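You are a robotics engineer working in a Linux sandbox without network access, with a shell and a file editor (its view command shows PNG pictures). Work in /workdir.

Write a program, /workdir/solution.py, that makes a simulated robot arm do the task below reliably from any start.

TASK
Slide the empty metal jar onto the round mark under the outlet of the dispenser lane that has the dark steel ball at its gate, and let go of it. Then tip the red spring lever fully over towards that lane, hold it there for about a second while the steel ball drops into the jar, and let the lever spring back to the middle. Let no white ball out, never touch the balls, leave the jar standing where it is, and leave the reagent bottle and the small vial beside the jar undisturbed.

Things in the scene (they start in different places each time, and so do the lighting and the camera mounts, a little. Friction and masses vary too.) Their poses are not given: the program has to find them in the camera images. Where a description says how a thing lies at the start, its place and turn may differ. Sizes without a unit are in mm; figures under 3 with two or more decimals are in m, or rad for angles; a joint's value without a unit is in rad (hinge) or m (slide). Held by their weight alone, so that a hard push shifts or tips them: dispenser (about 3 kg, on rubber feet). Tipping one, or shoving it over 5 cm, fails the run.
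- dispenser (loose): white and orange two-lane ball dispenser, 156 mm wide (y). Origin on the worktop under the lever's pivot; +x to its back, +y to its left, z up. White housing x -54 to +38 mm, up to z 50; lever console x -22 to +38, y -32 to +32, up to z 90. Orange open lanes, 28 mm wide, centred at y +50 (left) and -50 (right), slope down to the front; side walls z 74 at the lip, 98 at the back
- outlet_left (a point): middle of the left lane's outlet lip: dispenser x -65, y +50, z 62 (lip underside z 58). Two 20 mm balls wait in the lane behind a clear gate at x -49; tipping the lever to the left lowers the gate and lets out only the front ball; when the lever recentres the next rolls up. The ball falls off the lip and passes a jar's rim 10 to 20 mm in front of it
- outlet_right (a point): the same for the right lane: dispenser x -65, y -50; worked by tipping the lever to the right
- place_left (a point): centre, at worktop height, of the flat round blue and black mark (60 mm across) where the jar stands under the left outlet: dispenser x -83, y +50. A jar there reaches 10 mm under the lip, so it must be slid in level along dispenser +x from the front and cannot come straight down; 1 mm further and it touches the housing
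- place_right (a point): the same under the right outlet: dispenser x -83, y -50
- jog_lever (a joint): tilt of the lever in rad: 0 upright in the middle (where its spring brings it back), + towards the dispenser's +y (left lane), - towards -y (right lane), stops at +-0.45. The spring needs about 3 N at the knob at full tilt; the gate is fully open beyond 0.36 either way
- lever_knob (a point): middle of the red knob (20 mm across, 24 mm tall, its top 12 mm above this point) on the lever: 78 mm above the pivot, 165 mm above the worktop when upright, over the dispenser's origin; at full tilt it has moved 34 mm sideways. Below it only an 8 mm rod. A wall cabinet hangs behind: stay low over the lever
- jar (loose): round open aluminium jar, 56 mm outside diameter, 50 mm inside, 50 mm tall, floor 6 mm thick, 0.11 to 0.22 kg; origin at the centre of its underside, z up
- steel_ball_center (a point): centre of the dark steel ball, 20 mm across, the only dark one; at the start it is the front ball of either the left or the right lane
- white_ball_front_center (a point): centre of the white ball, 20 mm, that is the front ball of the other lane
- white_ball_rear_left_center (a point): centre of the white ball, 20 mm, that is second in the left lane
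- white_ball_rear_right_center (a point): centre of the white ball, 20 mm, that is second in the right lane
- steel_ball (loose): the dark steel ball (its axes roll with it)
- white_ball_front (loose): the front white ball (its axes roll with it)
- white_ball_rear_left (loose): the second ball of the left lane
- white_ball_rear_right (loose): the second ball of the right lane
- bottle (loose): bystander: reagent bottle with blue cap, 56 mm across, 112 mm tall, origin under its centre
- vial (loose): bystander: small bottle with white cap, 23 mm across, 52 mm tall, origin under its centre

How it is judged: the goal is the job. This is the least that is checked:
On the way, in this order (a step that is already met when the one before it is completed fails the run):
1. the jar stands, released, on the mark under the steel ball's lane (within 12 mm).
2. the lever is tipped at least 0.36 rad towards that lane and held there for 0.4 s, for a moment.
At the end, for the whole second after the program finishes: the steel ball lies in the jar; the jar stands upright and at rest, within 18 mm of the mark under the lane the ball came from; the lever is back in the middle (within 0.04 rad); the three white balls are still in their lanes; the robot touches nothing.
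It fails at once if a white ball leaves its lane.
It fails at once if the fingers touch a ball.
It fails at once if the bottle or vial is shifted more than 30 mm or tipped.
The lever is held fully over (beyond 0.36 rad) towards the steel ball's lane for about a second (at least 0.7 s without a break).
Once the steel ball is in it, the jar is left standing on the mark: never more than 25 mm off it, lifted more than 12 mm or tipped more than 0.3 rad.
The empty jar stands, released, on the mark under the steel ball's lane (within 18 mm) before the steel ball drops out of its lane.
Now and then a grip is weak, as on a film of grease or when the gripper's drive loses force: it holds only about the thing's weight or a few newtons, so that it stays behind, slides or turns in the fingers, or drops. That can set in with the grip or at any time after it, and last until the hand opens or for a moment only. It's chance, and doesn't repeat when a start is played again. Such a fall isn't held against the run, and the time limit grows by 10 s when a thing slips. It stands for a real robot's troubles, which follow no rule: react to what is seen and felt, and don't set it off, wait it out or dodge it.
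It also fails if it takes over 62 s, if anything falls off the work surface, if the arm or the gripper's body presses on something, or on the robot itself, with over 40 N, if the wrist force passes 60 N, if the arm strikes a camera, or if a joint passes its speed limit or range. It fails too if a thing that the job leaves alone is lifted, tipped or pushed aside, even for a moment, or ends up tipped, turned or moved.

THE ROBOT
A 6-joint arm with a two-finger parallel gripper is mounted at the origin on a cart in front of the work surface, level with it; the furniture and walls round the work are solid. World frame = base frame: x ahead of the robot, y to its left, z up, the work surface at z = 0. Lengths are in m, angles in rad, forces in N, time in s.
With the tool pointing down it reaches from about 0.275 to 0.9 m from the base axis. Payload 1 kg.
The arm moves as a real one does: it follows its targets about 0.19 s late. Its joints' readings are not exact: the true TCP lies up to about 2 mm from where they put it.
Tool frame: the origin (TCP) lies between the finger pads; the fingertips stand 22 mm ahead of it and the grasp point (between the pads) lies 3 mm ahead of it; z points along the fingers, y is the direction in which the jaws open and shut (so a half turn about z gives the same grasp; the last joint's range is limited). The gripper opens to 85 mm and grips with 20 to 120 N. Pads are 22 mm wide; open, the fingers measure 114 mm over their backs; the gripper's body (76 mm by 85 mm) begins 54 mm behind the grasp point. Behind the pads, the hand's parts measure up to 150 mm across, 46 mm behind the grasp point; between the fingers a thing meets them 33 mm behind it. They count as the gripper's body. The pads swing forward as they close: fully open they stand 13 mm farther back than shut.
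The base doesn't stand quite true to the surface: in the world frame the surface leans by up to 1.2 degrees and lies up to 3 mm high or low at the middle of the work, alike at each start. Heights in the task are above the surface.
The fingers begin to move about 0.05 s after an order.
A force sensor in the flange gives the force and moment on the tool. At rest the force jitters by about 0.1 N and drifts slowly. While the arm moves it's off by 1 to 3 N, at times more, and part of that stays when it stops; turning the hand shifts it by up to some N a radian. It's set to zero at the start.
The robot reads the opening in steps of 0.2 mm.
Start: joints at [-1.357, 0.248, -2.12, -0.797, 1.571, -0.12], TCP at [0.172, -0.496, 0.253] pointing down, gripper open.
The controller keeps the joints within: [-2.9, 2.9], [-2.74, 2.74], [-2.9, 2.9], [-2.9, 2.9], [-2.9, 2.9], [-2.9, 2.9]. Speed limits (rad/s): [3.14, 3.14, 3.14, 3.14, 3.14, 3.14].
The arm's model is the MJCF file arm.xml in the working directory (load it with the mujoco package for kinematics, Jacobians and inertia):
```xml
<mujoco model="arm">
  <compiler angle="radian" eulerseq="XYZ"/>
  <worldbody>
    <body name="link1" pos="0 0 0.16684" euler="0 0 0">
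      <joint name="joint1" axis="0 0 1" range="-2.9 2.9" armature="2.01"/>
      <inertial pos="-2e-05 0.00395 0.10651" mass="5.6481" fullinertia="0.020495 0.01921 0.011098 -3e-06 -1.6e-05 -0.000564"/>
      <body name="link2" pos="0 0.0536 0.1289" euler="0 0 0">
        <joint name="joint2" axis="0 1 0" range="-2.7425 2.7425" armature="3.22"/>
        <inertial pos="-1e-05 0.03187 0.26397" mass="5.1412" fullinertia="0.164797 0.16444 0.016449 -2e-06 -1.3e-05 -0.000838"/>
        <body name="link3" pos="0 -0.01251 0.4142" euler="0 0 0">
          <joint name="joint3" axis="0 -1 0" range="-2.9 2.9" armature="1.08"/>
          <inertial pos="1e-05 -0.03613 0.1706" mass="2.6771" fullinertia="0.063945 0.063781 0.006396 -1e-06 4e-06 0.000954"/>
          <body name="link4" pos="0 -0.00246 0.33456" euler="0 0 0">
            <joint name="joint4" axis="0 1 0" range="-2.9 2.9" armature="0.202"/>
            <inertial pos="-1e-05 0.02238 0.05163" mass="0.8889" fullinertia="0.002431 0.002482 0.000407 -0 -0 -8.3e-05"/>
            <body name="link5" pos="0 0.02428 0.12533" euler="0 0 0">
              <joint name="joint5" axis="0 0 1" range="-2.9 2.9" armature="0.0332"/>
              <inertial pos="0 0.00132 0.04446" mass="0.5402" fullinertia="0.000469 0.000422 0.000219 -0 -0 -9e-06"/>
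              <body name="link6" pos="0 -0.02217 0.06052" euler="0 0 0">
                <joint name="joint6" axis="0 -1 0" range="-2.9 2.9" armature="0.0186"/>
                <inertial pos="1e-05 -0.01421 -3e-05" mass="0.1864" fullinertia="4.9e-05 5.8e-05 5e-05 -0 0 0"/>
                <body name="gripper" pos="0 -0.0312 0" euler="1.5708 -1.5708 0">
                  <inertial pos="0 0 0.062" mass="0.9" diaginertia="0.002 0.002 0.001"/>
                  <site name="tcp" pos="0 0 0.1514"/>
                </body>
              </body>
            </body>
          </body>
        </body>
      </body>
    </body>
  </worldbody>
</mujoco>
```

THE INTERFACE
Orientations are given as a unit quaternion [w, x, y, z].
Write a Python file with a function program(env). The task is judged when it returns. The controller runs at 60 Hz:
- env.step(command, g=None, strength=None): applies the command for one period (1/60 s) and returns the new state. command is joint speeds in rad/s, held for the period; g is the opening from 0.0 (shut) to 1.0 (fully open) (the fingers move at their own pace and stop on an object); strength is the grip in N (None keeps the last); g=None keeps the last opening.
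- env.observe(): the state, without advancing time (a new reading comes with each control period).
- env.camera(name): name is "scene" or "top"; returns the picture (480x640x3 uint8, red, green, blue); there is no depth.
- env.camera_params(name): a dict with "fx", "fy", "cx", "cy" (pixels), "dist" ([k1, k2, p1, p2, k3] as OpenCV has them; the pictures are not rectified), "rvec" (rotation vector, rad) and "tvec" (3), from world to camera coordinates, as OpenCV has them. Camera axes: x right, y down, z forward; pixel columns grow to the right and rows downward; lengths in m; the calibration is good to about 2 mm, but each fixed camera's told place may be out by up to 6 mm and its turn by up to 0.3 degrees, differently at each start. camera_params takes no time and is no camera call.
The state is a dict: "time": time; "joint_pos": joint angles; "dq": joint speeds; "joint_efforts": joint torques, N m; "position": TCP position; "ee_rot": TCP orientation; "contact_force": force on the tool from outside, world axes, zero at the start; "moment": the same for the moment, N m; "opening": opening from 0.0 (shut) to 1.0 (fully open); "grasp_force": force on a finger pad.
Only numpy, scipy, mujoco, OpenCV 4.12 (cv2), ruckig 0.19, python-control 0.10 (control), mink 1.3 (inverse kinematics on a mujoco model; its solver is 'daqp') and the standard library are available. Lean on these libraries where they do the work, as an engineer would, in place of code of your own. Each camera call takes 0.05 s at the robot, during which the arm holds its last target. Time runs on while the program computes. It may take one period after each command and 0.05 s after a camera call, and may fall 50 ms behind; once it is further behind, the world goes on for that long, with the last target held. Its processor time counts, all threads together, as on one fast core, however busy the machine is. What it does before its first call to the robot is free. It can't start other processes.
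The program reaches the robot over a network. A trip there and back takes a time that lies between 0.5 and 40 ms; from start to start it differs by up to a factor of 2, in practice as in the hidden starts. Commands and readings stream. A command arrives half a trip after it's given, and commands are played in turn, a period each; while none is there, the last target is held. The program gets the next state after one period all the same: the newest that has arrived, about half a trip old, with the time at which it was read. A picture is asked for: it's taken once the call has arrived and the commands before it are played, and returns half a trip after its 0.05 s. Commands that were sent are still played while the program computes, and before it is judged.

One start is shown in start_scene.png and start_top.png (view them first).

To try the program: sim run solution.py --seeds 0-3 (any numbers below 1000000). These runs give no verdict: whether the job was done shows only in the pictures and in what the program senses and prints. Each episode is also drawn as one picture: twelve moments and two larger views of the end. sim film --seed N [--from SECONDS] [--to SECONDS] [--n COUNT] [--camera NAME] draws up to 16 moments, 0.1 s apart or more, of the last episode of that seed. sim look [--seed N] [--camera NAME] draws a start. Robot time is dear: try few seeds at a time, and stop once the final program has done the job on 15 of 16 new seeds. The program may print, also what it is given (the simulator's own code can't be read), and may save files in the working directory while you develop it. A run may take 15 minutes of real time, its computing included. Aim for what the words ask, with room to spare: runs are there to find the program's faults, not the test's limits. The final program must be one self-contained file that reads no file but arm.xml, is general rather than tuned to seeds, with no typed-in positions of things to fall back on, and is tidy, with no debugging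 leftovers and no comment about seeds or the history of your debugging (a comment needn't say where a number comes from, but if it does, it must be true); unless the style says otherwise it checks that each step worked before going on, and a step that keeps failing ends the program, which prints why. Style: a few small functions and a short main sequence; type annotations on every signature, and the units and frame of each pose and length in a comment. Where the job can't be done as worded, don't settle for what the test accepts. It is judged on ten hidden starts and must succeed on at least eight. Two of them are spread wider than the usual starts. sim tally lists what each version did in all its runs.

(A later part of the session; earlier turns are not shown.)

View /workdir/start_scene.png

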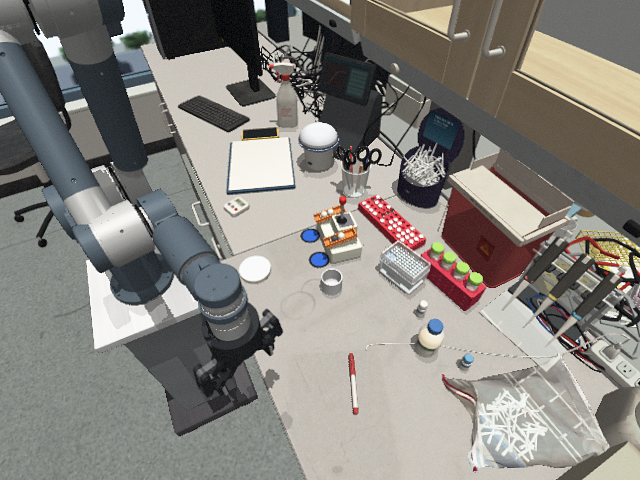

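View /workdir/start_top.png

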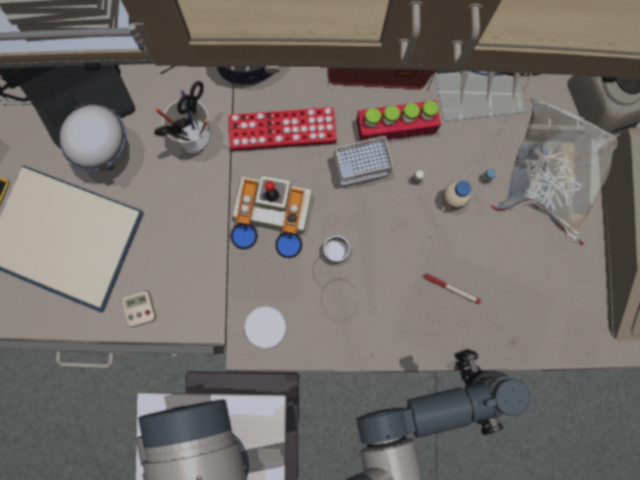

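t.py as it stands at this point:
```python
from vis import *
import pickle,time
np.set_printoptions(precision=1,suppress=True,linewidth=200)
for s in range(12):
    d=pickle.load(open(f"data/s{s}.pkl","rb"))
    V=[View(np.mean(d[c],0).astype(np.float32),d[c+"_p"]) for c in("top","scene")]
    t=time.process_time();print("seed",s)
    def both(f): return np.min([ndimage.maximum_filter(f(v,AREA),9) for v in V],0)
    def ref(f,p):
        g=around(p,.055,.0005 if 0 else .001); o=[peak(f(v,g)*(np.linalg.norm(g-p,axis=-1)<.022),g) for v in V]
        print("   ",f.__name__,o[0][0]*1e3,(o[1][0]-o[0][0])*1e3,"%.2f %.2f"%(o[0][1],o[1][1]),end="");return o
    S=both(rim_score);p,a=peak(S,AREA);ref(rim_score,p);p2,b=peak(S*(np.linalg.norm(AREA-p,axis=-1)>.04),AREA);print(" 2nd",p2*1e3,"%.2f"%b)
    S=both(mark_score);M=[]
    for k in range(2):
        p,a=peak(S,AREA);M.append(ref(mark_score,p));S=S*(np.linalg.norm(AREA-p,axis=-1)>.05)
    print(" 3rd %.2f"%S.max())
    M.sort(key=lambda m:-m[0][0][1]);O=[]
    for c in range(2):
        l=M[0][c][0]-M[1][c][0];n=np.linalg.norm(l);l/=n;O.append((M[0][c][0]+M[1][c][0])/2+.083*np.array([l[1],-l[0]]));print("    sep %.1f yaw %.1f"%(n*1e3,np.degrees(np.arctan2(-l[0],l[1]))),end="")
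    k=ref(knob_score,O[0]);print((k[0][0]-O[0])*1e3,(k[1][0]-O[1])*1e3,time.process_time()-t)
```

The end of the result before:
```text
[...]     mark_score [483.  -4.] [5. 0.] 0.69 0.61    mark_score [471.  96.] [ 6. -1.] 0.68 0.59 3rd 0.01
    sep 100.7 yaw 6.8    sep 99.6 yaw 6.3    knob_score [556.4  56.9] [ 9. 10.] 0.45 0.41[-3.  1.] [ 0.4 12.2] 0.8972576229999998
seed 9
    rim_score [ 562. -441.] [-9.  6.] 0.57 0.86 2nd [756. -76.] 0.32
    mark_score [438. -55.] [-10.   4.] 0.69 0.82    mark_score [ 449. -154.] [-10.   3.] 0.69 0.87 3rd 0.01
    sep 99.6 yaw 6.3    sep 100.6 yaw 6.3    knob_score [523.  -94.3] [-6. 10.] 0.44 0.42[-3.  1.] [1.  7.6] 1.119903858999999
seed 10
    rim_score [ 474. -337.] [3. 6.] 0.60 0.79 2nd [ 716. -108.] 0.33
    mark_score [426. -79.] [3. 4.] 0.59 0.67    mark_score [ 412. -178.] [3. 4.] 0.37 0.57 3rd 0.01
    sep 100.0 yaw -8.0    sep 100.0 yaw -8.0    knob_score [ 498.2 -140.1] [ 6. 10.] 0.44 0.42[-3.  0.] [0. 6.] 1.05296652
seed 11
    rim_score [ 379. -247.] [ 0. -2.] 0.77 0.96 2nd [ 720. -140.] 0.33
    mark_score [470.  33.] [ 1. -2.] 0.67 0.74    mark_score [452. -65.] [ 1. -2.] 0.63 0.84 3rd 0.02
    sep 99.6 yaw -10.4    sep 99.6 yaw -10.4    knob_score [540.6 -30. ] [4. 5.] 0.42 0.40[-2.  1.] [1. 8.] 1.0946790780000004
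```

```bash
cd /workdir; cat > probe.py <<'E'
import numpy as np, mujoco, mink, ruckig, pickle
from scipy.spatial.transform import Rotation
DT=1/60
class Arm:
    def __init__(s,env):
        s.env=env;s.cfg=mink.Configuration(mujoco.MjModel.from_xml_path("arm.xml"))
        s.task=mink.FrameTask("tcp","site",1.,.3)
        s.state=env.observe();s.cfg.update(s.state["joint_pos"])
        R=Rotation.from_quat(s.state["ee_rot"],scalar_first=True).as_matrix()
        s.pose=np.array([*s.state["position"],np.arctan2(R[1,0],R[0,0]),np.arcsin(R[2,0])]);s.g=1.;s.log=[]
    def step(s,pose):
        R=Rotation.from_euler("ZYX",[pose[3],-pose[4],np.pi])
        s.task.set_target(mink.SE3(np.r_[R.as_quat(scalar_first=True),pose[:3]]))
        q=s.cfg.q
        for _ in range(2): s.cfg.integrate_inplace(mink.solve_ik(s.cfg,[s.task],DT,"daqp",damping=1e-8),DT)
        s.state=s.env.step((s.cfg.q-q)/DT,g=s.g,strength=40);s.pose=np.array(pose)
        s.log.append(dict(s.state,cmd=s.pose,q=s.cfg.q))
    def move(s,goal,v=.3,stop=None):
        otg=ruckig.Ruckig(5);i=ruckig.InputParameter(5);t=ruckig.Trajectory(5)
        i.current_position=list(s.pose);i.target_position=list(goal);i.max_velocity=[v]*3+[1.2,.8];i.max_acceleration=[.8]*3+[3,3];i.max_jerk=[5]*3+[20,20];i.synchronization=ruckig.Synchronization.Phase
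        otg.calculate(i,t)
        for k in np.arange(DT,t.duration+DT,DT):
            s.step(t.at_time(k)[0])
            if stop and stop(): return True
    def wait(s,t):
        for _ in range(int(t*60)): s.step(s.pose)
def program(env):
    a=Arm(env);a.g=0;pics=[]
    for x,y in[(.40,-.40),(.55,-.29),(.365,-.137),(.40,.05),(.56,.05)]:
        a.move([x,y,.23,0,0]);a.move([x,y,.045 if y==-.137 else .034,0,0]);a.wait(.5);f=a.state["contact_force"][2]
        print("err",(a.state["position"]-a.pose[:3])*1e3,a.state["contact_force"])
        h=a.move([x,y,.012,0,0],.012,lambda:a.state["contact_force"][2]-f>4)
        print(x,y,h,a.state["position"][2]-.022,a.pose[2]-.022,a.state["time"])
        a.move([x,y,.23,0,0])
    pickle.dump(a.log,open("data/probe.pkl","wb"))
E
sim run probe.py --seeds 10; python3 -c "import matplotlib; print(matplotlib.__version__)"
```

```text
seed 10: ran (28.88 s)
  peaks (forces smoothed over 0.04 s; joint_speed as a share of its limit): {'wrist_N': 21.06, 'joint_speed': 0.51}
  printed:
    err [ 3.20663891 -4.11235779  3.33133149] [ 0.60151714 -1.96479156  0.62980938]
    0.4 -0.4 True 0.0006181967311607132 -0.0044121224617320355 4.7
    err [ 4.16736328 -2.81479804  3.62727931] [ 0.32337669 -2.03660042  0.64627941]
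    0.55 -0.29 True 0.002893430229464332 -0.002412122461732037 9.95
    err [ 4.83416542 -2.92794403  2.08799766] [ 0.83235663 -2.2754596   0.6386048 ]
    0.365 -0.137 True 0.012398409008929683 0.008387877538267946 15.3
    err [ 6.34432955 -0.3282334   2.10038614] [ 0.66653587 -2.10100905  0.3178196 ]
    0.4 0.05 True -0.00200116604488634 -0.0058121224617320374 20.9167
    err [ 5.20925906 -0.17153565  3.28877508] [ 0.47297892 -2.00214587  0.73609438]
    0.56 0.05 True 0.0010860895390326572 -0.004012122461732038 26.3333
seed 10 drawn, picture: /workdir/pics/film_13_10.png
1 run
3.11.2
```

```bash
cd /workdir; cat > p.py <<'E'
import pickle,numpy as np,matplotlib.pyplot as plt
L=pickle.load(open("data/probe.pkl","rb"));A=lambda k:np.array([l[k] for l in L]);t=A("time")
f,a=plt.subplots(5,1,figsize=(18,16))
d=11
a[0].plot(t[d:],(A("joint_pos")[d:]-A("q")[:-d])*1e3);a[0].legend("123456");a[0].set_ylim(-20,20)
a[1].plot(t[d:],(A("position")[d:]-A("cmd")[:-d,:3])*1e3)
a[2].plot(t,A("contact_force"));a[2].set_ylim(-5,8)
m=(t>7.3)&(t<10.4)
a[3].plot(t[m],A("position")[m,2],t[m],A("cmd")[m,2]);a[3].set_ylim(.015,.05);a[4].plot(t[m],A("contact_force")[m])
for x in a:x.grid()
plt.tight_layout();plt.savefig("pics/p.png",dpi=80)
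E
python3 p.py
```

View /workdir/pics/p.png

View /workdir/pics/film_13_10.png

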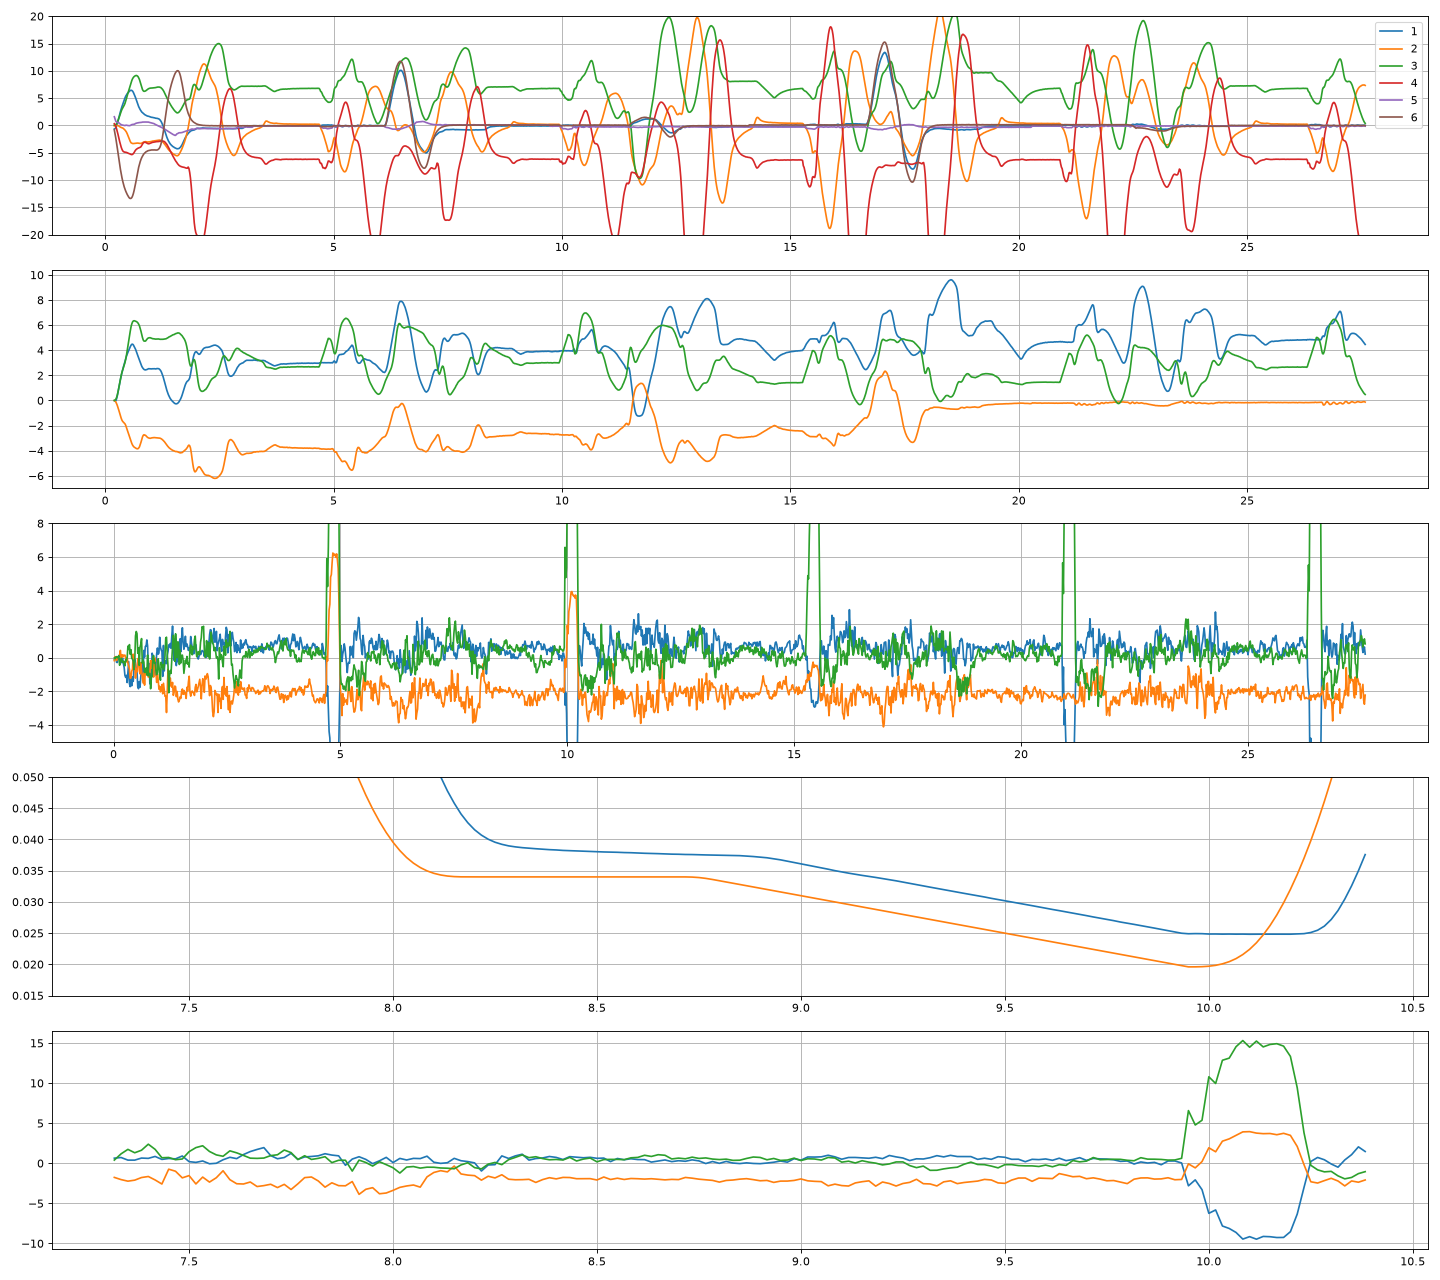

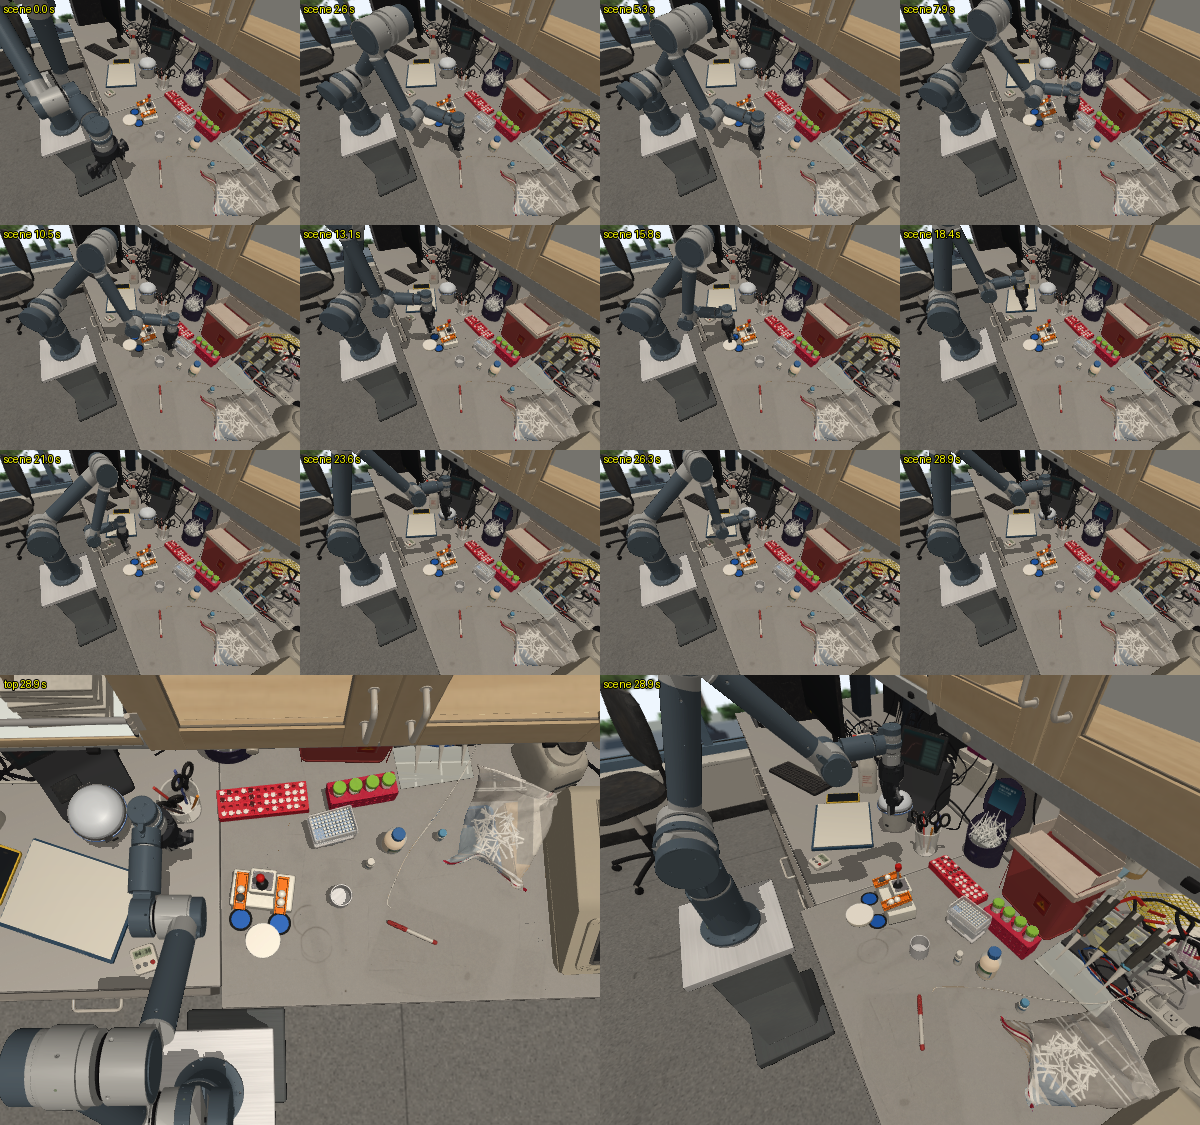

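```bash
cd /workdir; cat > solution.py <<'E'
"""Slide the jar under the steel ball's lane, then work the lever to drop the ball into it.

Units are m, rad, N and s. Positions are in the world (base) frame unless marked as being in the
dispenser frame (+x to its back, +y to its left). A hand pose is [x, y, z, yaw, tilt]: the TCP,
the heading square to the jaws' travel, and the fingers' lean from straight down to that heading.

The cameras' told poses are some mm out. So the jar is first stood in front of the mark: where the
jaws left it, against where it is seen, gives the correction for the slide and for the lever.
"""
from typing import Any, Callable, NamedTuple

import cv2
import mink
import mujoco
import numpy as np
import ruckig
from scipy import ndimage
from scipy.spatial import cKDTree
from scipy.spatial.transform import Rotation

Array = np.ndarray

# Dispenser frame, m.
LANE_Y, LANE_HALF_WIDTH, HALF_WIDTH = 0.050, 0.016, 0.078
MARK_X, LIP_X, FRONT_X, BACK_X = -0.083, -0.065, -0.054, 0.038
GOAL_X, ENTRY_X = -0.085, -0.118  # jar's centre at the end and at the start of the slide
BALL_X, BALL_Z = -0.039, 0.078  # centre of a ball at its gate
KNOB_Z, KNOB_RADIUS, KNOB_TRAVEL = 0.165, 0.010, 0.034

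# Sizes, m. The dish is the solid white disc that lies on the worktop near the dispenser.
JAR_RADIUS, RIM_RADIUS, JAR_HEIGHT = 0.028, 0.0265, 0.050
MARK_RING_RADIUS = 0.0285
DISH_RADIUS, DISH_HEIGHT = 0.045, 0.014
BOTTLE_HEIGHT, BOTTLE_KEEP_OUT = 0.112, 0.042  # the keep-out radius allows for the knuckles
JAW_SPAN, LEVER_GAP = 0.085, 0.046  # between the pads: fully open, and astride the knob
PLACE_TOLERANCE = 0.005

# TCP heights and least distance from the base axis (world, m), and the hand's tilts (rad).
GRASP_Z, HOVER_Z, LEVER_Z, MIN_REACH = 0.042, 0.160, 0.170, 0.360
JAR_TILT, LEVER_TILT = 0.2, 0.3

DT = 1 / 60
START_JOINTS = np.array([-1.357, 0.248, -2.12, -0.797, 1.571, -0.12])  # controller's first target


class Failure(Exception):
    """A step that cannot be completed."""


# ---------------------------------------------------------------- geometry

def norm(vectors: Array) -> Array:
    return np.linalg.norm(vectors, axis=-1)


def ahead(yaw: Array | float) -> Array:
    return np.stack([np.cos(yaw), np.sin(yaw)], -1)


def left(yaw: Array | float) -> Array:
    return ahead(yaw + np.pi / 2)


def grid(low: Array, high: Array, step: float) -> Array:
    """Points (rows, columns, xy) filling the rectangle between two corners, m."""
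    return np.stack(np.meshgrid(*map(np.arange, low, high, (step, step)), indexing="ij"), -1)


WORKTOP = grid(np.array([0.22, -0.66]), np.array([0.74, 0.30]), 0.002)  # searched area, world, m


class Dispenser(NamedTuple):
    origin: Array  # world xy, m
    yaw: float  # heading of its +x in the world, rad

    def to_world(self, xy: Any) -> Array:
        return self.origin + np.asarray(xy) @ np.array([ahead(self.yaw), left(self.yaw)])

    def to_local(self, xy: Array) -> Array:
        return (xy - self.origin) @ np.array([ahead(self.yaw), left(self.yaw)]).T

    def distance(self, xy: Array) -> Array:
        """Distance (m), seen from above, of world points from the housing and the lips."""
        x, y = np.moveaxis(self.to_local(xy), -1, 0)
        housing = np.stack([np.maximum(FRONT_X - x, x - BACK_X), abs(y) - HALF_WIDTH], -1)
        lanes = np.stack([np.maximum(LIP_X - x, x), abs(abs(y) - LANE_Y) - LANE_HALF_WIDTH], -1)
        return np.minimum(norm(housing.clip(0)), norm(lanes.clip(0)))


class Job(NamedTuple):
    dispenser: Dispenser
    side: int  # the steel ball's lane: +1 left, -1 right
    dish: Array  # centre of the dish, world xy, m
    goal: Array  # where the jar is to stand, world xy, m
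    knob: Array  # the upright knob, world xy, m


# ---------------------------------------------------------------- seeing

class View(NamedTuple):
    image: Array
    params: dict[str, Any]


Scorer = Callable[[View, Array], Array]  # how well a thing fits at each point of a world xy grid


def look(env: Any) -> list[View]:
    """The top view and the scene view, each the mean of two pictures."""
    return [View(np.mean([env.camera(name) for _ in range(2)], 0, dtype=np.float32),
                 env.camera_params(name)) for name in ("top", "scene")]


def colours(view: View, xy: Array, z: float) -> Array:
    """What the camera sees at a grid of world points at height z (m), as a picture."""
    p = view.params
    turn = cv2.Rodrigues(np.asarray(p["rvec"], float))[0]
    step = xy[1, 0, 0] - xy[0, 0, 0]
    to_camera = np.c_[turn[:, 1] * step, turn[:, 0] * step, turn @ [*xy[0, 0], z] + p["tvec"]]
    matrix = np.array([[p["fx"], 0, p["cx"]], [0, p["fy"], p["cy"]], [0, 0, 1]])
    maps = cv2.initUndistortRectifyMap(matrix, np.asarray(p["dist"], float), np.linalg.inv(to_camera),
                                       np.eye(3), xy.shape[1::-1], cv2.CV_32FC1)
    return cv2.remap(view.image, *maps, cv2.INTER_CUBIC, borderMode=cv2.BORDER_REPLICATE).clip(0)


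def ring(layer: Array, xy: Array, radius: float) -> Array:
    """The layer's values at 32 points on a circle (radius in m) round each grid point."""
    shifts = ahead(np.arange(32) * np.pi / 16) * radius / (xy[1, 0, 0] - xy[0, 0, 0])
    return np.array([cv2.warpAffine(layer, np.c_[np.eye(2), shift], layer.shape[::-1],
                                    borderMode=cv2.BORDER_REPLICATE) for shift in shifts])


def ridge(layer: Array, xy: Array, radius: float, contrast: float) -> Array:
    """+1 at the centre of a thin bright circle of this radius (m), -1 at that of a dark one."""
    inner, line, outer = (ring(np.log(layer + 20), xy, radius + d) for d in (-0.004, 0, 0.004))
    return (np.tanh((line - inner) / contrast) + np.tanh((line - outer) / contrast)).mean(0) / 2


def spot(layer: Array, xy: Array, radius: float) -> Array:
    """High at the centre of a lone blob of about this radius (m)."""
    sigma = 0.6 * radius / (xy[1, 0, 0] - xy[0, 0, 0])
    return ndimage.gaussian_filter(layer, sigma) - ndimage.gaussian_filter(layer, 2 * sigma)


def blueness(rgb: Array) -> Array:
    return np.clip(5 * (rgb[..., 2] - rgb[..., 0]) / (rgb[..., 2] + 20) - 0.75, 0, 1)


def jar_score(view: View, xy: Array) -> Array:
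    rgb = colours(view, xy, JAR_HEIGHT)
    grey = (np.ptp(rgb, axis=-1) < 0.3 * rgb.max(-1)).astype(np.float32)
    return ridge(rgb.mean(-1), xy, RIM_RADIUS, 0.1) * ring(grey, xy, 0.015).mean(0)


def mark_score(view: View, xy: Array) -> Array:
    rgb = colours(view, xy, 0.0)
    return -ridge(rgb[..., 2], xy, MARK_RING_RADIUS, 0.4) * ring(blueness(rgb), xy, 0.018).mean(0)


def dish_score(view: View, xy: Array) -> Array:
    layer = np.log(colours(view, xy, DISH_HEIGHT).mean(-1) + 20)
    inner, outer = (ring(layer, xy, DISH_RADIUS + d) for d in (-0.002, 0.002))
    return np.tanh((inner - outer) / 0.1).mean(0)


def knob_score(view: View, xy: Array) -> Array:
    red, green, blue = np.moveaxis(colours(view, xy, KNOB_Z), -1, 0)
    redness = np.clip(3 * (red - green - 2 * abs(green - blue)) / (red + 20), 0, 1)
    return spot(redness, xy, KNOB_RADIUS)


def bottle_score(view: View, xy: Array) -> Array:
    return spot(blueness(colours(view, xy, BOTTLE_HEIGHT)), xy, 0.017)


def best(score: Array, options: Array) -> Array:
    return options[np.unravel_index(score.argmax(), score.shape)]


def agreed(views: list[View], scorer: Scorer) -> Array:
    """Score over the worktop, high where both cameras see the thing within their pose errors."""
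    top, scene = (scorer(view, WORKTOP).clip(0) for view in views)
    return np.sqrt(top * ndimage.maximum_filter(scene, 19))


def refine(view: View, scorer: Scorer, near: Array) -> Array:
    """World xy (m) at which one camera sees the thing that lies within 20 mm of `near`."""
    xy = grid(near - 0.07, near + 0.07, 0.0007)
    return best(scorer(view, xy) * (norm(xy - near) < 0.02), xy)


def locate(views: list[View], scorer: Scorer, name: str, count: int = 1) -> Array:
    """World positions (thing, camera, xy), m, of the best matches."""
    score, found = agreed(views, scorer), []
    for _ in range(count):
        if score.max() < 0.25:
            raise Failure(f"cannot see the {name}")
        near = best(score, WORKTOP)
        found.append([refine(view, scorer, near) for view in views])
        score[norm(WORKTOP - near) < 0.06] = 0
    return np.array(found)


def gate_brightness(views: list[View], dispenser: Dispenser, side: int) -> float:
    """Brightness of the darkest ball-sized patch by a lane's gate, in the top view."""
    centre = dispenser.to_world([BALL_X, side * LANE_Y])
    red = colours(views[0], grid(centre - 0.02, centre + 0.02, 0.001), BALL_Z)[..., 0]
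    return float(ndimage.uniform_filter(red, 10)[14:27, 14:27].min())


def survey(views: list[View]) -> Job:
    """Find the dispenser, the steel ball's lane, the knob and the jar's place."""
    marks = locate(views, mark_score, "two marks", 2)
    right_mark, left_mark = sorted(marks.mean(1), key=lambda xy: xy[1])
    across = left_mark - right_mark
    if abs(norm(across) - 2 * LANE_Y) > 0.006:
        raise Failure("the marks found do not fit the dispenser")
    yaw = np.arctan2(-across[0], across[1])
    dispenser = Dispenser(marks.mean((0, 1)) - MARK_X * ahead(yaw), yaw)
    top_offset = marks[:, 0].mean(0) - marks.mean((0, 1))
    knob = refine(views[0], knob_score, dispenser.origin + top_offset) - top_offset
    (dark, side), (light, _) = sorted((gate_brightness(views, dispenser, s), s) for s in (1, -1))
    if dark > 0.8 * light:
        raise Failure("cannot tell which lane holds the steel ball")
    dish = locate(views, dish_score, "dish")[0].mean(0)
    return Job(dispenser, side, dish, choose_goal(dispenser, side, dish), knob)


def find_obstacles(views: list[View], job: Job, jar: Array) -> cKDTree:
    """World xy points (m) of tall things: dispenser, bottle, and all that is bright or coloured."""
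    rgb = colours(views[0], WORKTOP, JAR_HEIGHT)
    ratio = (rgb + 5) / (cv2.medianBlur(rgb.clip(0, 255).astype(np.uint8), 101) + 5.0)
    taken = (ratio.mean(-1) > 1.14) | (np.ptp(ratio, axis=-1) > 0.13)
    taken = ndimage.binary_dilation(ndimage.binary_opening(taken, np.ones((3, 3))), iterations=3)
    marks = job.dispenser.to_world([[MARK_X, LANE_Y], [MARK_X, -LANE_Y]])
    for centre, radius in ((jar, 0.042), (job.dish, 0.065), (marks[0], 0.052), (marks[1], 0.052)):
        taken &= norm(WORKTOP - centre) > radius
    distance = job.dispenser.distance(WORKTOP)
    taken = taken & (distance > 0.03) | (distance == 0)
    caps = agreed(views, bottle_score) * (distance > 0.08)
    if caps.max() > 0.2:
        taken |= norm(WORKTOP - best(caps, WORKTOP)) < BOTTLE_KEEP_OUT
    return cKDTree(WORKTOP[taken])


def ball_in_jar(before: list[View], after: list[View], jar: Array) -> bool:
    """Whether a dark patch has appeared in the jar (world xy, m), seen from the top."""
    xy = grid(jar - 0.03, jar + 0.03, 0.001)
    old, new = (ndimage.uniform_filter(colours(views[0], xy, 0.02).mean(-1), 8)
                for views in (before, after))
    return bool((new / old)[norm(xy - jar) < 0.022].min() < 0.8)


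# ---------------------------------------------------------------- planning (world xy, m)

def dish_gap(dish: Array, jar: Array) -> Array:
    return norm(jar - dish) - DISH_RADIUS - JAR_RADIUS


def choose_goal(dispenser: Dispenser, side: int, dish: Array) -> Array:
    """The jar's place: mid-lane, or a few mm to one side where the dish leaves no room."""
    for shift in sorted(np.linspace(-0.007, 0.007, 15), key=abs):
        goal = dispenser.to_world([GOAL_X, side * LANE_Y + shift])
        if dish_gap(dish, goal) > 0.002:
            return goal
    raise Failure("the white dish covers the mark, so the jar cannot stand on it")


def slide_gap(job: Job, start: Array) -> Array:
    """Least gap to the dish on a straight slide from `start` to the goal."""
    return dish_gap(job.dish, np.linspace(start, job.goal, 12)).min(0)


def can_slide(job: Job, start: Array) -> Array:
    """Whether the goal is a short free slide away, from the front."""
    run = job.goal - start
    return ((norm(run) < 0.07) & (slide_gap(job, start) > 0.001)
            & (abs(run @ left(job.dispenser.yaw)) < 0.012 + 3 * run @ ahead(job.dispenser.yaw)))


def choose_entry(job: Job, obstacles: cKDTree, margin: float) -> Array:
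    """Where to stand the jar, `margin` clear of everything, if possible a slide from the goal."""
    wish = np.array([ENTRY_X, job.side * LANE_Y])  # dispenser frame
    xy = job.dispenser.to_world(grid(wish - [0.06, 0.15], wish + [0.03, 0.15], 0.002))
    gap = np.minimum(obstacles.query(xy)[0] - JAR_RADIUS, dish_gap(job.dish, xy))
    free = (gap > margin) & (norm(xy) > MIN_REACH)
    if not free.any():
        raise Failure("no room to stand the jar in front of the dispenser")
    merit = (can_slide(job, xy) + 5 * np.minimum(slide_gap(job, xy), 0.006).clip(0)
             + 2 * np.minimum(gap, 0.012) - norm(xy - job.dispenser.to_world(wish)))
    return best(np.where(free, merit, -np.inf), xy)


def finger_gap(obstacles: cKDTree, xy: Array, yaw: Array, spread: float) -> Array:
    """Gap between the obstacles and two fingers that stand `spread` to either side of xy."""
    return np.minimum(*(obstacles.query(xy + s * spread * left(yaw))[0] for s in (1, -1))) - 0.016


def choose_grasp_yaw(job: Job, obstacles: cKDTree, jar: Array) -> float:
    """The heading nearest the dispenser's at which the open fingers have room beside the jar."""
    yaws = np.arctan2(jar[1], jar[0]) + np.linspace(-1.5, 1.5, 61)
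    room = np.minimum(finger_gap(obstacles, jar, yaws, 0.053), 0.03)
    return float(best(room - 0.004 * abs(yaws - job.dispenser.yaw), yaws))


def choose_route(job: Job, obstacles: cKDTree, jar: Array, yaw: float,
                 entry: Array) -> tuple[Array, float]:
    """A corner point after which the hand turns, and how high (m) the jar has to be carried."""
    corners = WORKTOP[::10, ::10]
    corners = corners[norm(corners - jar) + norm(corners - entry) < norm(entry - jar) + 0.15]
    path = np.concatenate([np.linspace(jar, corners, 20), np.linspace(corners, entry, 20)])
    yaws = np.r_[np.full(20, yaw), np.linspace(yaw, job.dispenser.yaw, 20)][:, None]
    gap = np.minimum(obstacles.query(path)[0] - JAR_RADIUS, finger_gap(obstacles, path, yaws, 0.04))
    to_dish = dish_gap(job.dish, path)
    toll = (1 + 3e4 * (0.03 - gap).clip(0) ** 2 + 2 * (to_dish < 0.012)
            + 3e3 * (MIN_REACH - norm(path)).clip(0))
    choice = (toll[1:] * norm(np.diff(path, axis=0))).sum(0).argmin()
    return corners[choice], 0.011 + DISH_HEIGHT * (to_dish[:, choice].min() < 0.012)


# ---------------------------------------------------------------- moving

def profile(start: Array, goal: Array, speeds: list[float], accelerations: list[float]) -> Array:
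    """A jerk-limited straight move from rest to rest, one row for each control period."""
    request, trajectory = ruckig.InputParameter(5), ruckig.Trajectory(5)
    request.current_position, request.target_position = list(start), list(goal)
    request.max_velocity, request.max_acceleration = speeds, accelerations
    request.max_jerk = [8 * a for a in accelerations]
    request.synchronization = ruckig.Synchronization.Phase
    ruckig.Ruckig(5).calculate(request, trajectory)
    return np.array([trajectory.at_time(t + DT)[0] for t in np.arange(0, trajectory.duration + DT, DT)])


class Arm:
    """Streams hand poses to the robot and keeps its newest state."""

    def __init__(self, env: Any) -> None:
        self.joints = mink.Configuration(mujoco.MjModel.from_xml_path("arm.xml"), START_JOINTS)
        self.task = mink.FrameTask("tcp", "site", position_cost=1.0, orientation_cost=0.3)
        tcp = self.joints.get_transform_frame_to_world("tcp", "site").as_matrix()
        self.pose = np.r_[tcp[:3, 3], np.arctan2(tcp[1, 0], tcp[0, 0]), np.arcsin(tcp[2, 0])]
        self.park = self.pose  # hand pose clear of both cameras' view of the work
        self.env, self.opening, self.state = env, 1.0, env.observe()

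    def step(self, pose: Array) -> None:
        turn = Rotation.from_euler("ZYX", [pose[3], -pose[4], np.pi]).as_matrix()
        self.task.set_target(mink.SE3.from_rotation_and_translation(mink.SO3.from_matrix(turn), pose[:3]))
        speeds = mink.solve_ik(self.joints, [self.task], DT, "daqp", damping=1e-8).clip(-2.6, 2.6)
        self.joints.integrate_inplace(speeds, DT)
        self.pose, self.state = pose, self.env.step(speeds, g=self.opening, strength=60.0)

    def wait(self, seconds: float) -> None:
        for _ in range(round(seconds / DT)):
            self.step(self.pose)

    def move(self, goal: Array, speed: float = 0.3) -> None:
        """Go straight to a hand pose at up to `speed` (m/s)."""
        for pose in self.line(goal, speed):
            self.step(pose)

    def line(self, goal: Array, speed: float) -> Array:
        return profile(self.pose, goal, [speed] * 3 + [1.2] * 2, [1.0] * 3 + [3.0] * 2)

    def feel(self, goal: Array, speed: float, limit: float) -> bool:
        """Move from rest, but stop and return True where the force changes by `limit` (N)."""
        zero = self.state["contact_force"].copy()
        change = np.zeros(3)
        for pose in [*self.line(goal, speed), *[goal] * round(0.3 / DT)]:
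            self.step(pose)
            change += 0.5 * (self.state["contact_force"] - zero - change)
            if norm(change) > limit:
                self.move(np.r_[self.state["position"], pose[3:]])
                self.wait(0.3)
                return True
        return False

    def swing(self, goal: Array) -> None:
        """Go to a hand pose on an arc round the base, and come to rest there."""
        start, end = (np.r_[norm(p[:2]), np.arctan2(p[1], p[0]), p[2:]] for p in (self.pose, goal))
        for polar in profile(start, end, [0.4, 1.5, 0.4, 2.0, 1.0], [1.2, 3.5, 1.2, 5.0, 3.0]):
            self.step(np.r_[polar[0] * ahead(polar[1]), polar[2:]])
        self.wait(0.35)

    def at_height(self, z: float) -> Array:
        return np.r_[self.pose[:2], z, self.pose[3:]]

    def set_jaws(self, gap: float, seconds: float = 0.0) -> None:
        self.opening = gap / JAW_SPAN
        self.wait(seconds)

    def holds_jar(self) -> bool:
        return abs(self.state["opening"] * JAW_SPAN - 2 * JAR_RADIUS) < 0.004


# ---------------------------------------------------------------- the steps

def grasp(arm: Arm, jar: Array, yaw: float) -> bool:
    """Close the fingers on the jar (world xy, m); True if it is between them."""
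    arm.swing(np.r_[jar, HOVER_Z, yaw, JAR_TILT])
    arm.move(arm.at_height(GRASP_Z + 0.045))
    arm.wait(0.2)
    if arm.feel(arm.at_height(GRASP_Z), 0.05, 6.0):
        return False
    arm.set_jaws(0.0, 0.7)
    return arm.holds_jar()


def set_down(arm: Arm) -> bool:
    """Lower the jar until it stands; True if it is still held as it was grasped."""
    if not arm.holds_jar():
        return False
    landed = arm.feel(arm.at_height(GRASP_Z - DISH_HEIGHT - 0.003), 0.012, 3.5)
    return landed and arm.holds_jar() and abs(arm.pose[2] - GRASP_Z) < 0.008


def carry(arm: Arm, corner: Array, entry: Array, yaw: float, lift: float) -> bool:
    """Take the held jar, `lift` (m) up, past a corner to the entry (world xy, m) and stand it."""
    z = GRASP_Z + lift
    legs = (arm.at_height(z), np.r_[corner, z, arm.pose[3:]], np.r_[entry, z, yaw, JAR_TILT])
    arrived = all(not arm.feel(pose, 0.16, 8.0) and arm.holds_jar() for pose in legs)
    return set_down(arm) and arrived


def slide(arm: Arm, goal: Array) -> bool:
    """Slide the held jar level to the goal (world xy, m), just clear of the leaning worktop."""
    arm.move(arm.at_height(arm.pose[2] + 0.0015))
    arm.wait(0.3)
    arm.feel(np.r_[goal, arm.pose[2:]], 0.025, 5.0)
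    return set_down(arm)


def let_go(arm: Arm) -> Array:
    """Release the jar and clear the view; returns the world xy (m) at which the jaws held it."""
    held_at = arm.state["position"][:2].copy()
    arm.set_jaws(JAW_SPAN, 0.5)
    arm.move(arm.at_height(HOVER_Z))
    arm.swing(arm.park)
    return held_at


def shift_jar(arm: Arm, job: Job, views: list[View], jar: Array, error: Array | None) -> bool:
    """One grasp: bring the jar to the entry, and onto the mark if the cameras' error is known."""
    offset = np.zeros(2) if error is None else -error  # from seen to the arm's world xy, m
    if can_slide(job, jar):
        done = grasp(arm, jar + offset, job.dispenser.yaw)
    else:
        obstacles = find_obstacles(views, job, jar)
        entry = choose_entry(job, obstacles, 0.012 if error is None else 0.003)
        yaw = choose_grasp_yaw(job, obstacles, jar)
        corner, lift = choose_route(job, obstacles, jar, yaw, entry)
        done = (grasp(arm, jar + offset, yaw)
                and carry(arm, corner + offset, entry + offset, job.dispenser.yaw, lift))
        jar = entry
    if done and error is not None and can_slide(job, jar):
        return slide(arm, job.goal + offset)
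    return done


def place_jar(env: Any, arm: Arm, job: Job, views: list[View]) -> tuple[list[View], Array]:
    """Get the jar onto the mark; returns the last views and the cameras' error (world xy, m)."""
    jar, error = locate(views, jar_score, "jar")[0].mean(0), None
    across = left(job.dispenser.yaw)
    for _ in range(5):
        done = shift_jar(arm, job, views, jar, error)
        held_at = let_go(arm)
        views = look(env)
        jar = locate(views, jar_score, "jar standing upright")[0].mean(0)
        if done and abs((jar - held_at) @ across) < 0.014:
            error = (jar - held_at) @ across * across
        else:
            print("The jar slipped or met something.")
        if error is not None and norm(jar - job.goal) < PLACE_TOLERANCE:
            print(f"The jar stands {1000 * norm(jar - job.goal):.1f} mm from its goal on the mark.")
            return views, error
    raise Failure("the jar is not on the mark after five grasps")


def tip_lever(arm: Arm, knob: Array, yaw: float, side: int) -> None:
    """Straddle the knob (world xy, m), push it to its stop with one pad, hold, and ease it back."""
    def pose(forward: float, sideways: float) -> Array:  # from the knob, dispenser axes, m
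        xy = knob + forward * ahead(yaw) + sideways * side * left(yaw)
        return np.r_[xy, LEVER_Z, yaw, LEVER_TILT]

    stop = LEVER_GAP / 2 - KNOB_RADIUS + KNOB_TRAVEL
    arm.set_jaws(LEVER_GAP)
    arm.swing(pose(-0.07, 0))
    if not arm.feel(pose(0, 0), 0.1, 6.0):
        if not arm.feel(pose(0, stop - 0.004), 0.05, 7.0):
            arm.feel(pose(0, stop + 0.005), 0.006, 2.0)
        arm.wait(0.7)
        arm.move(pose(0, 0), 0.06)
    arm.move(pose(-0.07, 0))
    arm.swing(arm.park)


def drop_ball(env: Any, arm: Arm, job: Job, before: list[View], error: Array) -> None:
    """Work the lever, and again only if the steel ball is seen to be still at its gate."""
    dark = gate_brightness(before, job.dispenser, job.side)
    for _ in range(3):
        tip_lever(arm, job.knob - error, job.dispenser.yaw, job.side)
        after = look(env)
        if norm(refine(after[0], knob_score, job.knob) - refine(before[0], knob_score, job.knob)) > 0.003:
            raise Failure("the knob is not back where it stood")
        if ball_in_jar(before, after, job.goal):
            return
        if gate_brightness(after, job.dispenser, job.side) > 1.2 * dark:
            raise Failure("the steel ball left its gate but is not seen in the jar")
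    raise Failure("the steel ball stays at its gate")


def program(env: Any) -> None:
    arm = Arm(env)
    try:
        views = look(env)
        job = survey(views)
        views, error = place_jar(env, arm, job, views)
        drop_ball(env, arm, job, views, error)
        print("Done: the steel ball is in the jar.")
    except Failure as failure:
        print(f"Stopped: {failure}.")
E
cat > t.py <<'E'
from solution import *
import pickle,time,glob,sys
np.set_printoptions(precision=1,suppress=True,linewidth=200)
T=[]
for s in range(12):
    d=pickle.load(open(f"data/s{s}.pkl","rb"))
    V=[View(np.mean(d[c][:2],0).astype(np.float32),d[c+"_p"]) for c in("top","scene")]
    t=time.process_time();job=survey(V);t1=time.process_time();J=locate(V,jar_score,"j")[0];jar=J.mean(0);t2=time.process_time()
    ob=find_obstacles(V,job,jar);e=choose_entry(job,ob,.012);y=choose_grasp_yaw(job,ob,jar);c,l=choose_route(job,ob,jar,y,e);t3=time.process_time()
    def two(f):
        S=agreed(V,f);p=best(S,WORKTOP);return "%.2f/%.2f"%(S.max(),S[norm(WORKTOP-p)>.04].max())
    D=locate(V,dish_score,"")[0]
    print(s,job.side,[round(gate_brightness(V,job.dispenser,k)) for k in(1,-1)],"jar",two(jar_score),(J[1]-J[0])*1e3,"dish",two(dish_score),(D[1]-D[0])*1e3,"bot",two(bottle_score),"knob",job.dispenser.to_local(job.knob)*1e3,"entry",job.dispenser.to_local(e)*1e3,can_slide(job,e),"%.2f %.3f"%(y,l),"t %.2f %.2f %.2f"%(t1-t,t2-t1,t3-t2))
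    im=colours(V[0],WORKTOP,.05).clip(0,255).astype(np.uint8);px=lambda p:tuple(int(v) for v in np.round((p-WORKTOP[0,0])/.002)[::-1])
    for p in ob.data: im[px(p)[::-1]][1]=255
    for a,b in((jar,c),(c,e),(e,job.goal)): cv2.line(im,px(a),px(b),(255,0,0))
    cv2.line(im,px(jar+.06*left(y)),px(jar-.06*left(y)),(0,0,0),2);cv2.circle(im,px(e),14,(255,0,0));cv2.circle(im,px(job.dish),22,(255,0,255));T.append(im)
cv2.imwrite("pics/p.png",cv2.resize(np.vstack([np.hstack(T[r*3:r*3+3]) for r in range(4)])[...,::-1],None,fx=1.3,fy=1.3))
E
python3 t.py
```

View /workdir/pics/p.png

```text
0 -1 [153, 72] jar 0.72/0.25 [-4.9  2.1] dish 0.97/0.41 [-4.9  1.4] bot 0.45/0.45 knob [-2.9  0.1] entry [-118.  -50.] True -0.18 0.011 t 0.99 0.46 0.25
1 1 [72, 166] jar 0.60/0.29 [ 6.3 -5.6] dish 0.98/0.44 [  6.3 -10.5] bot 0.44/0.42 knob [-3.3  1.3] entry [-118.   50.] True 0.16 0.011 t 0.77 0.51 0.22
2 -1 [150, 70] jar 0.77/0.31 [-9.1  2.8] dish 0.96/0.47 [-7.7  0.7] bot 0.45/0.44 knob [-3.6  0.1] entry [-118.  -50.] True -0.16 0.011 t 0.73 0.48 0.15
3 -1 [155, 69] jar 0.56/0.29 [-0.7  8.4] dish 0.98/0.48 [0. 0.] bot 0.45/0.43 knob [-2.   2.2] entry [-118.  -50.] True 0.04 0.011 t 0.74 0.41 0.18
4 1 [70, 151] jar 0.56/0.29 [1.4 0.7] dish 0.90/0.48 [ 0.  -4.2] bot 0.45/0.45 knob [-3.   0.9] entry [-118.   50.] True -0.17 0.011 t 0.77 0.49 0.18
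5 -1 [154, 69] jar 0.63/0.28 [2.1 1.4] dish 0.82/0.51 [ 0.  -4.2] bot 0.45/0.44 knob [-3.5  0.4] entry [-108.  -44.] True -0.07 0.025 t 0.76 0.49 0.18
6 -1 [142, 71] jar 0.61/0.27 [1.4 9.1] dish 0.82/0.45 [0.7 2.8] bot 0.45/0.45 knob [-2.9  1.3] entry [-118.  -50.] True -0.07 0.011 t 0.88 0.55 0.22
7 1 [60, 135] jar 0.58/0.31 [-6.3  2.8] dish 0.90/0.46 [-4.9 -2.1] bot 0.45/0.45 knob [-3.6  0.3] entry [-118.   50.] True -0.67 0.011 t 0.95 0.56 0.22
8 -1 [160, 70] jar 0.62/0.25 [4.2 2.1] dish 0.88/0.43 [ 4.9 -2.1] bot 0.44/0.43 knob [-2.6  1.7] entry [-118.  -50.] True 0.12 0.011 t 0.90 0.54 0.20
9 -1 [144, 66] jar 0.66/0.31 [-9.1  5.6] dish 0.91/0.48 [-10.5   1.4] bot 0.45/0.39 knob [-2.6  1.7] entry [-104.  -74.] True -0.52 0.011 t 0.72 0.42 0.18
10 1 [91, 189] jar 0.66/0.23 [3.5 4.9] dish 0.98/0.43 [2.1 2.1] bot 0.46/0.45 knob [-2.9  0.3] entry [-114.   68.] True -0.16 0.025 t 0.91 0.47 0.15
11 1 [65, 130] jar 0.80/0.32 [ 0.  -2.8] dish 0.99/0.52 [ 1.4 -3.5] bot 0.45/0.44 knob [-2.3  1. ] entry [-118.   50.] True -0.18 0.025 t 0.96 0.59 0.23
```

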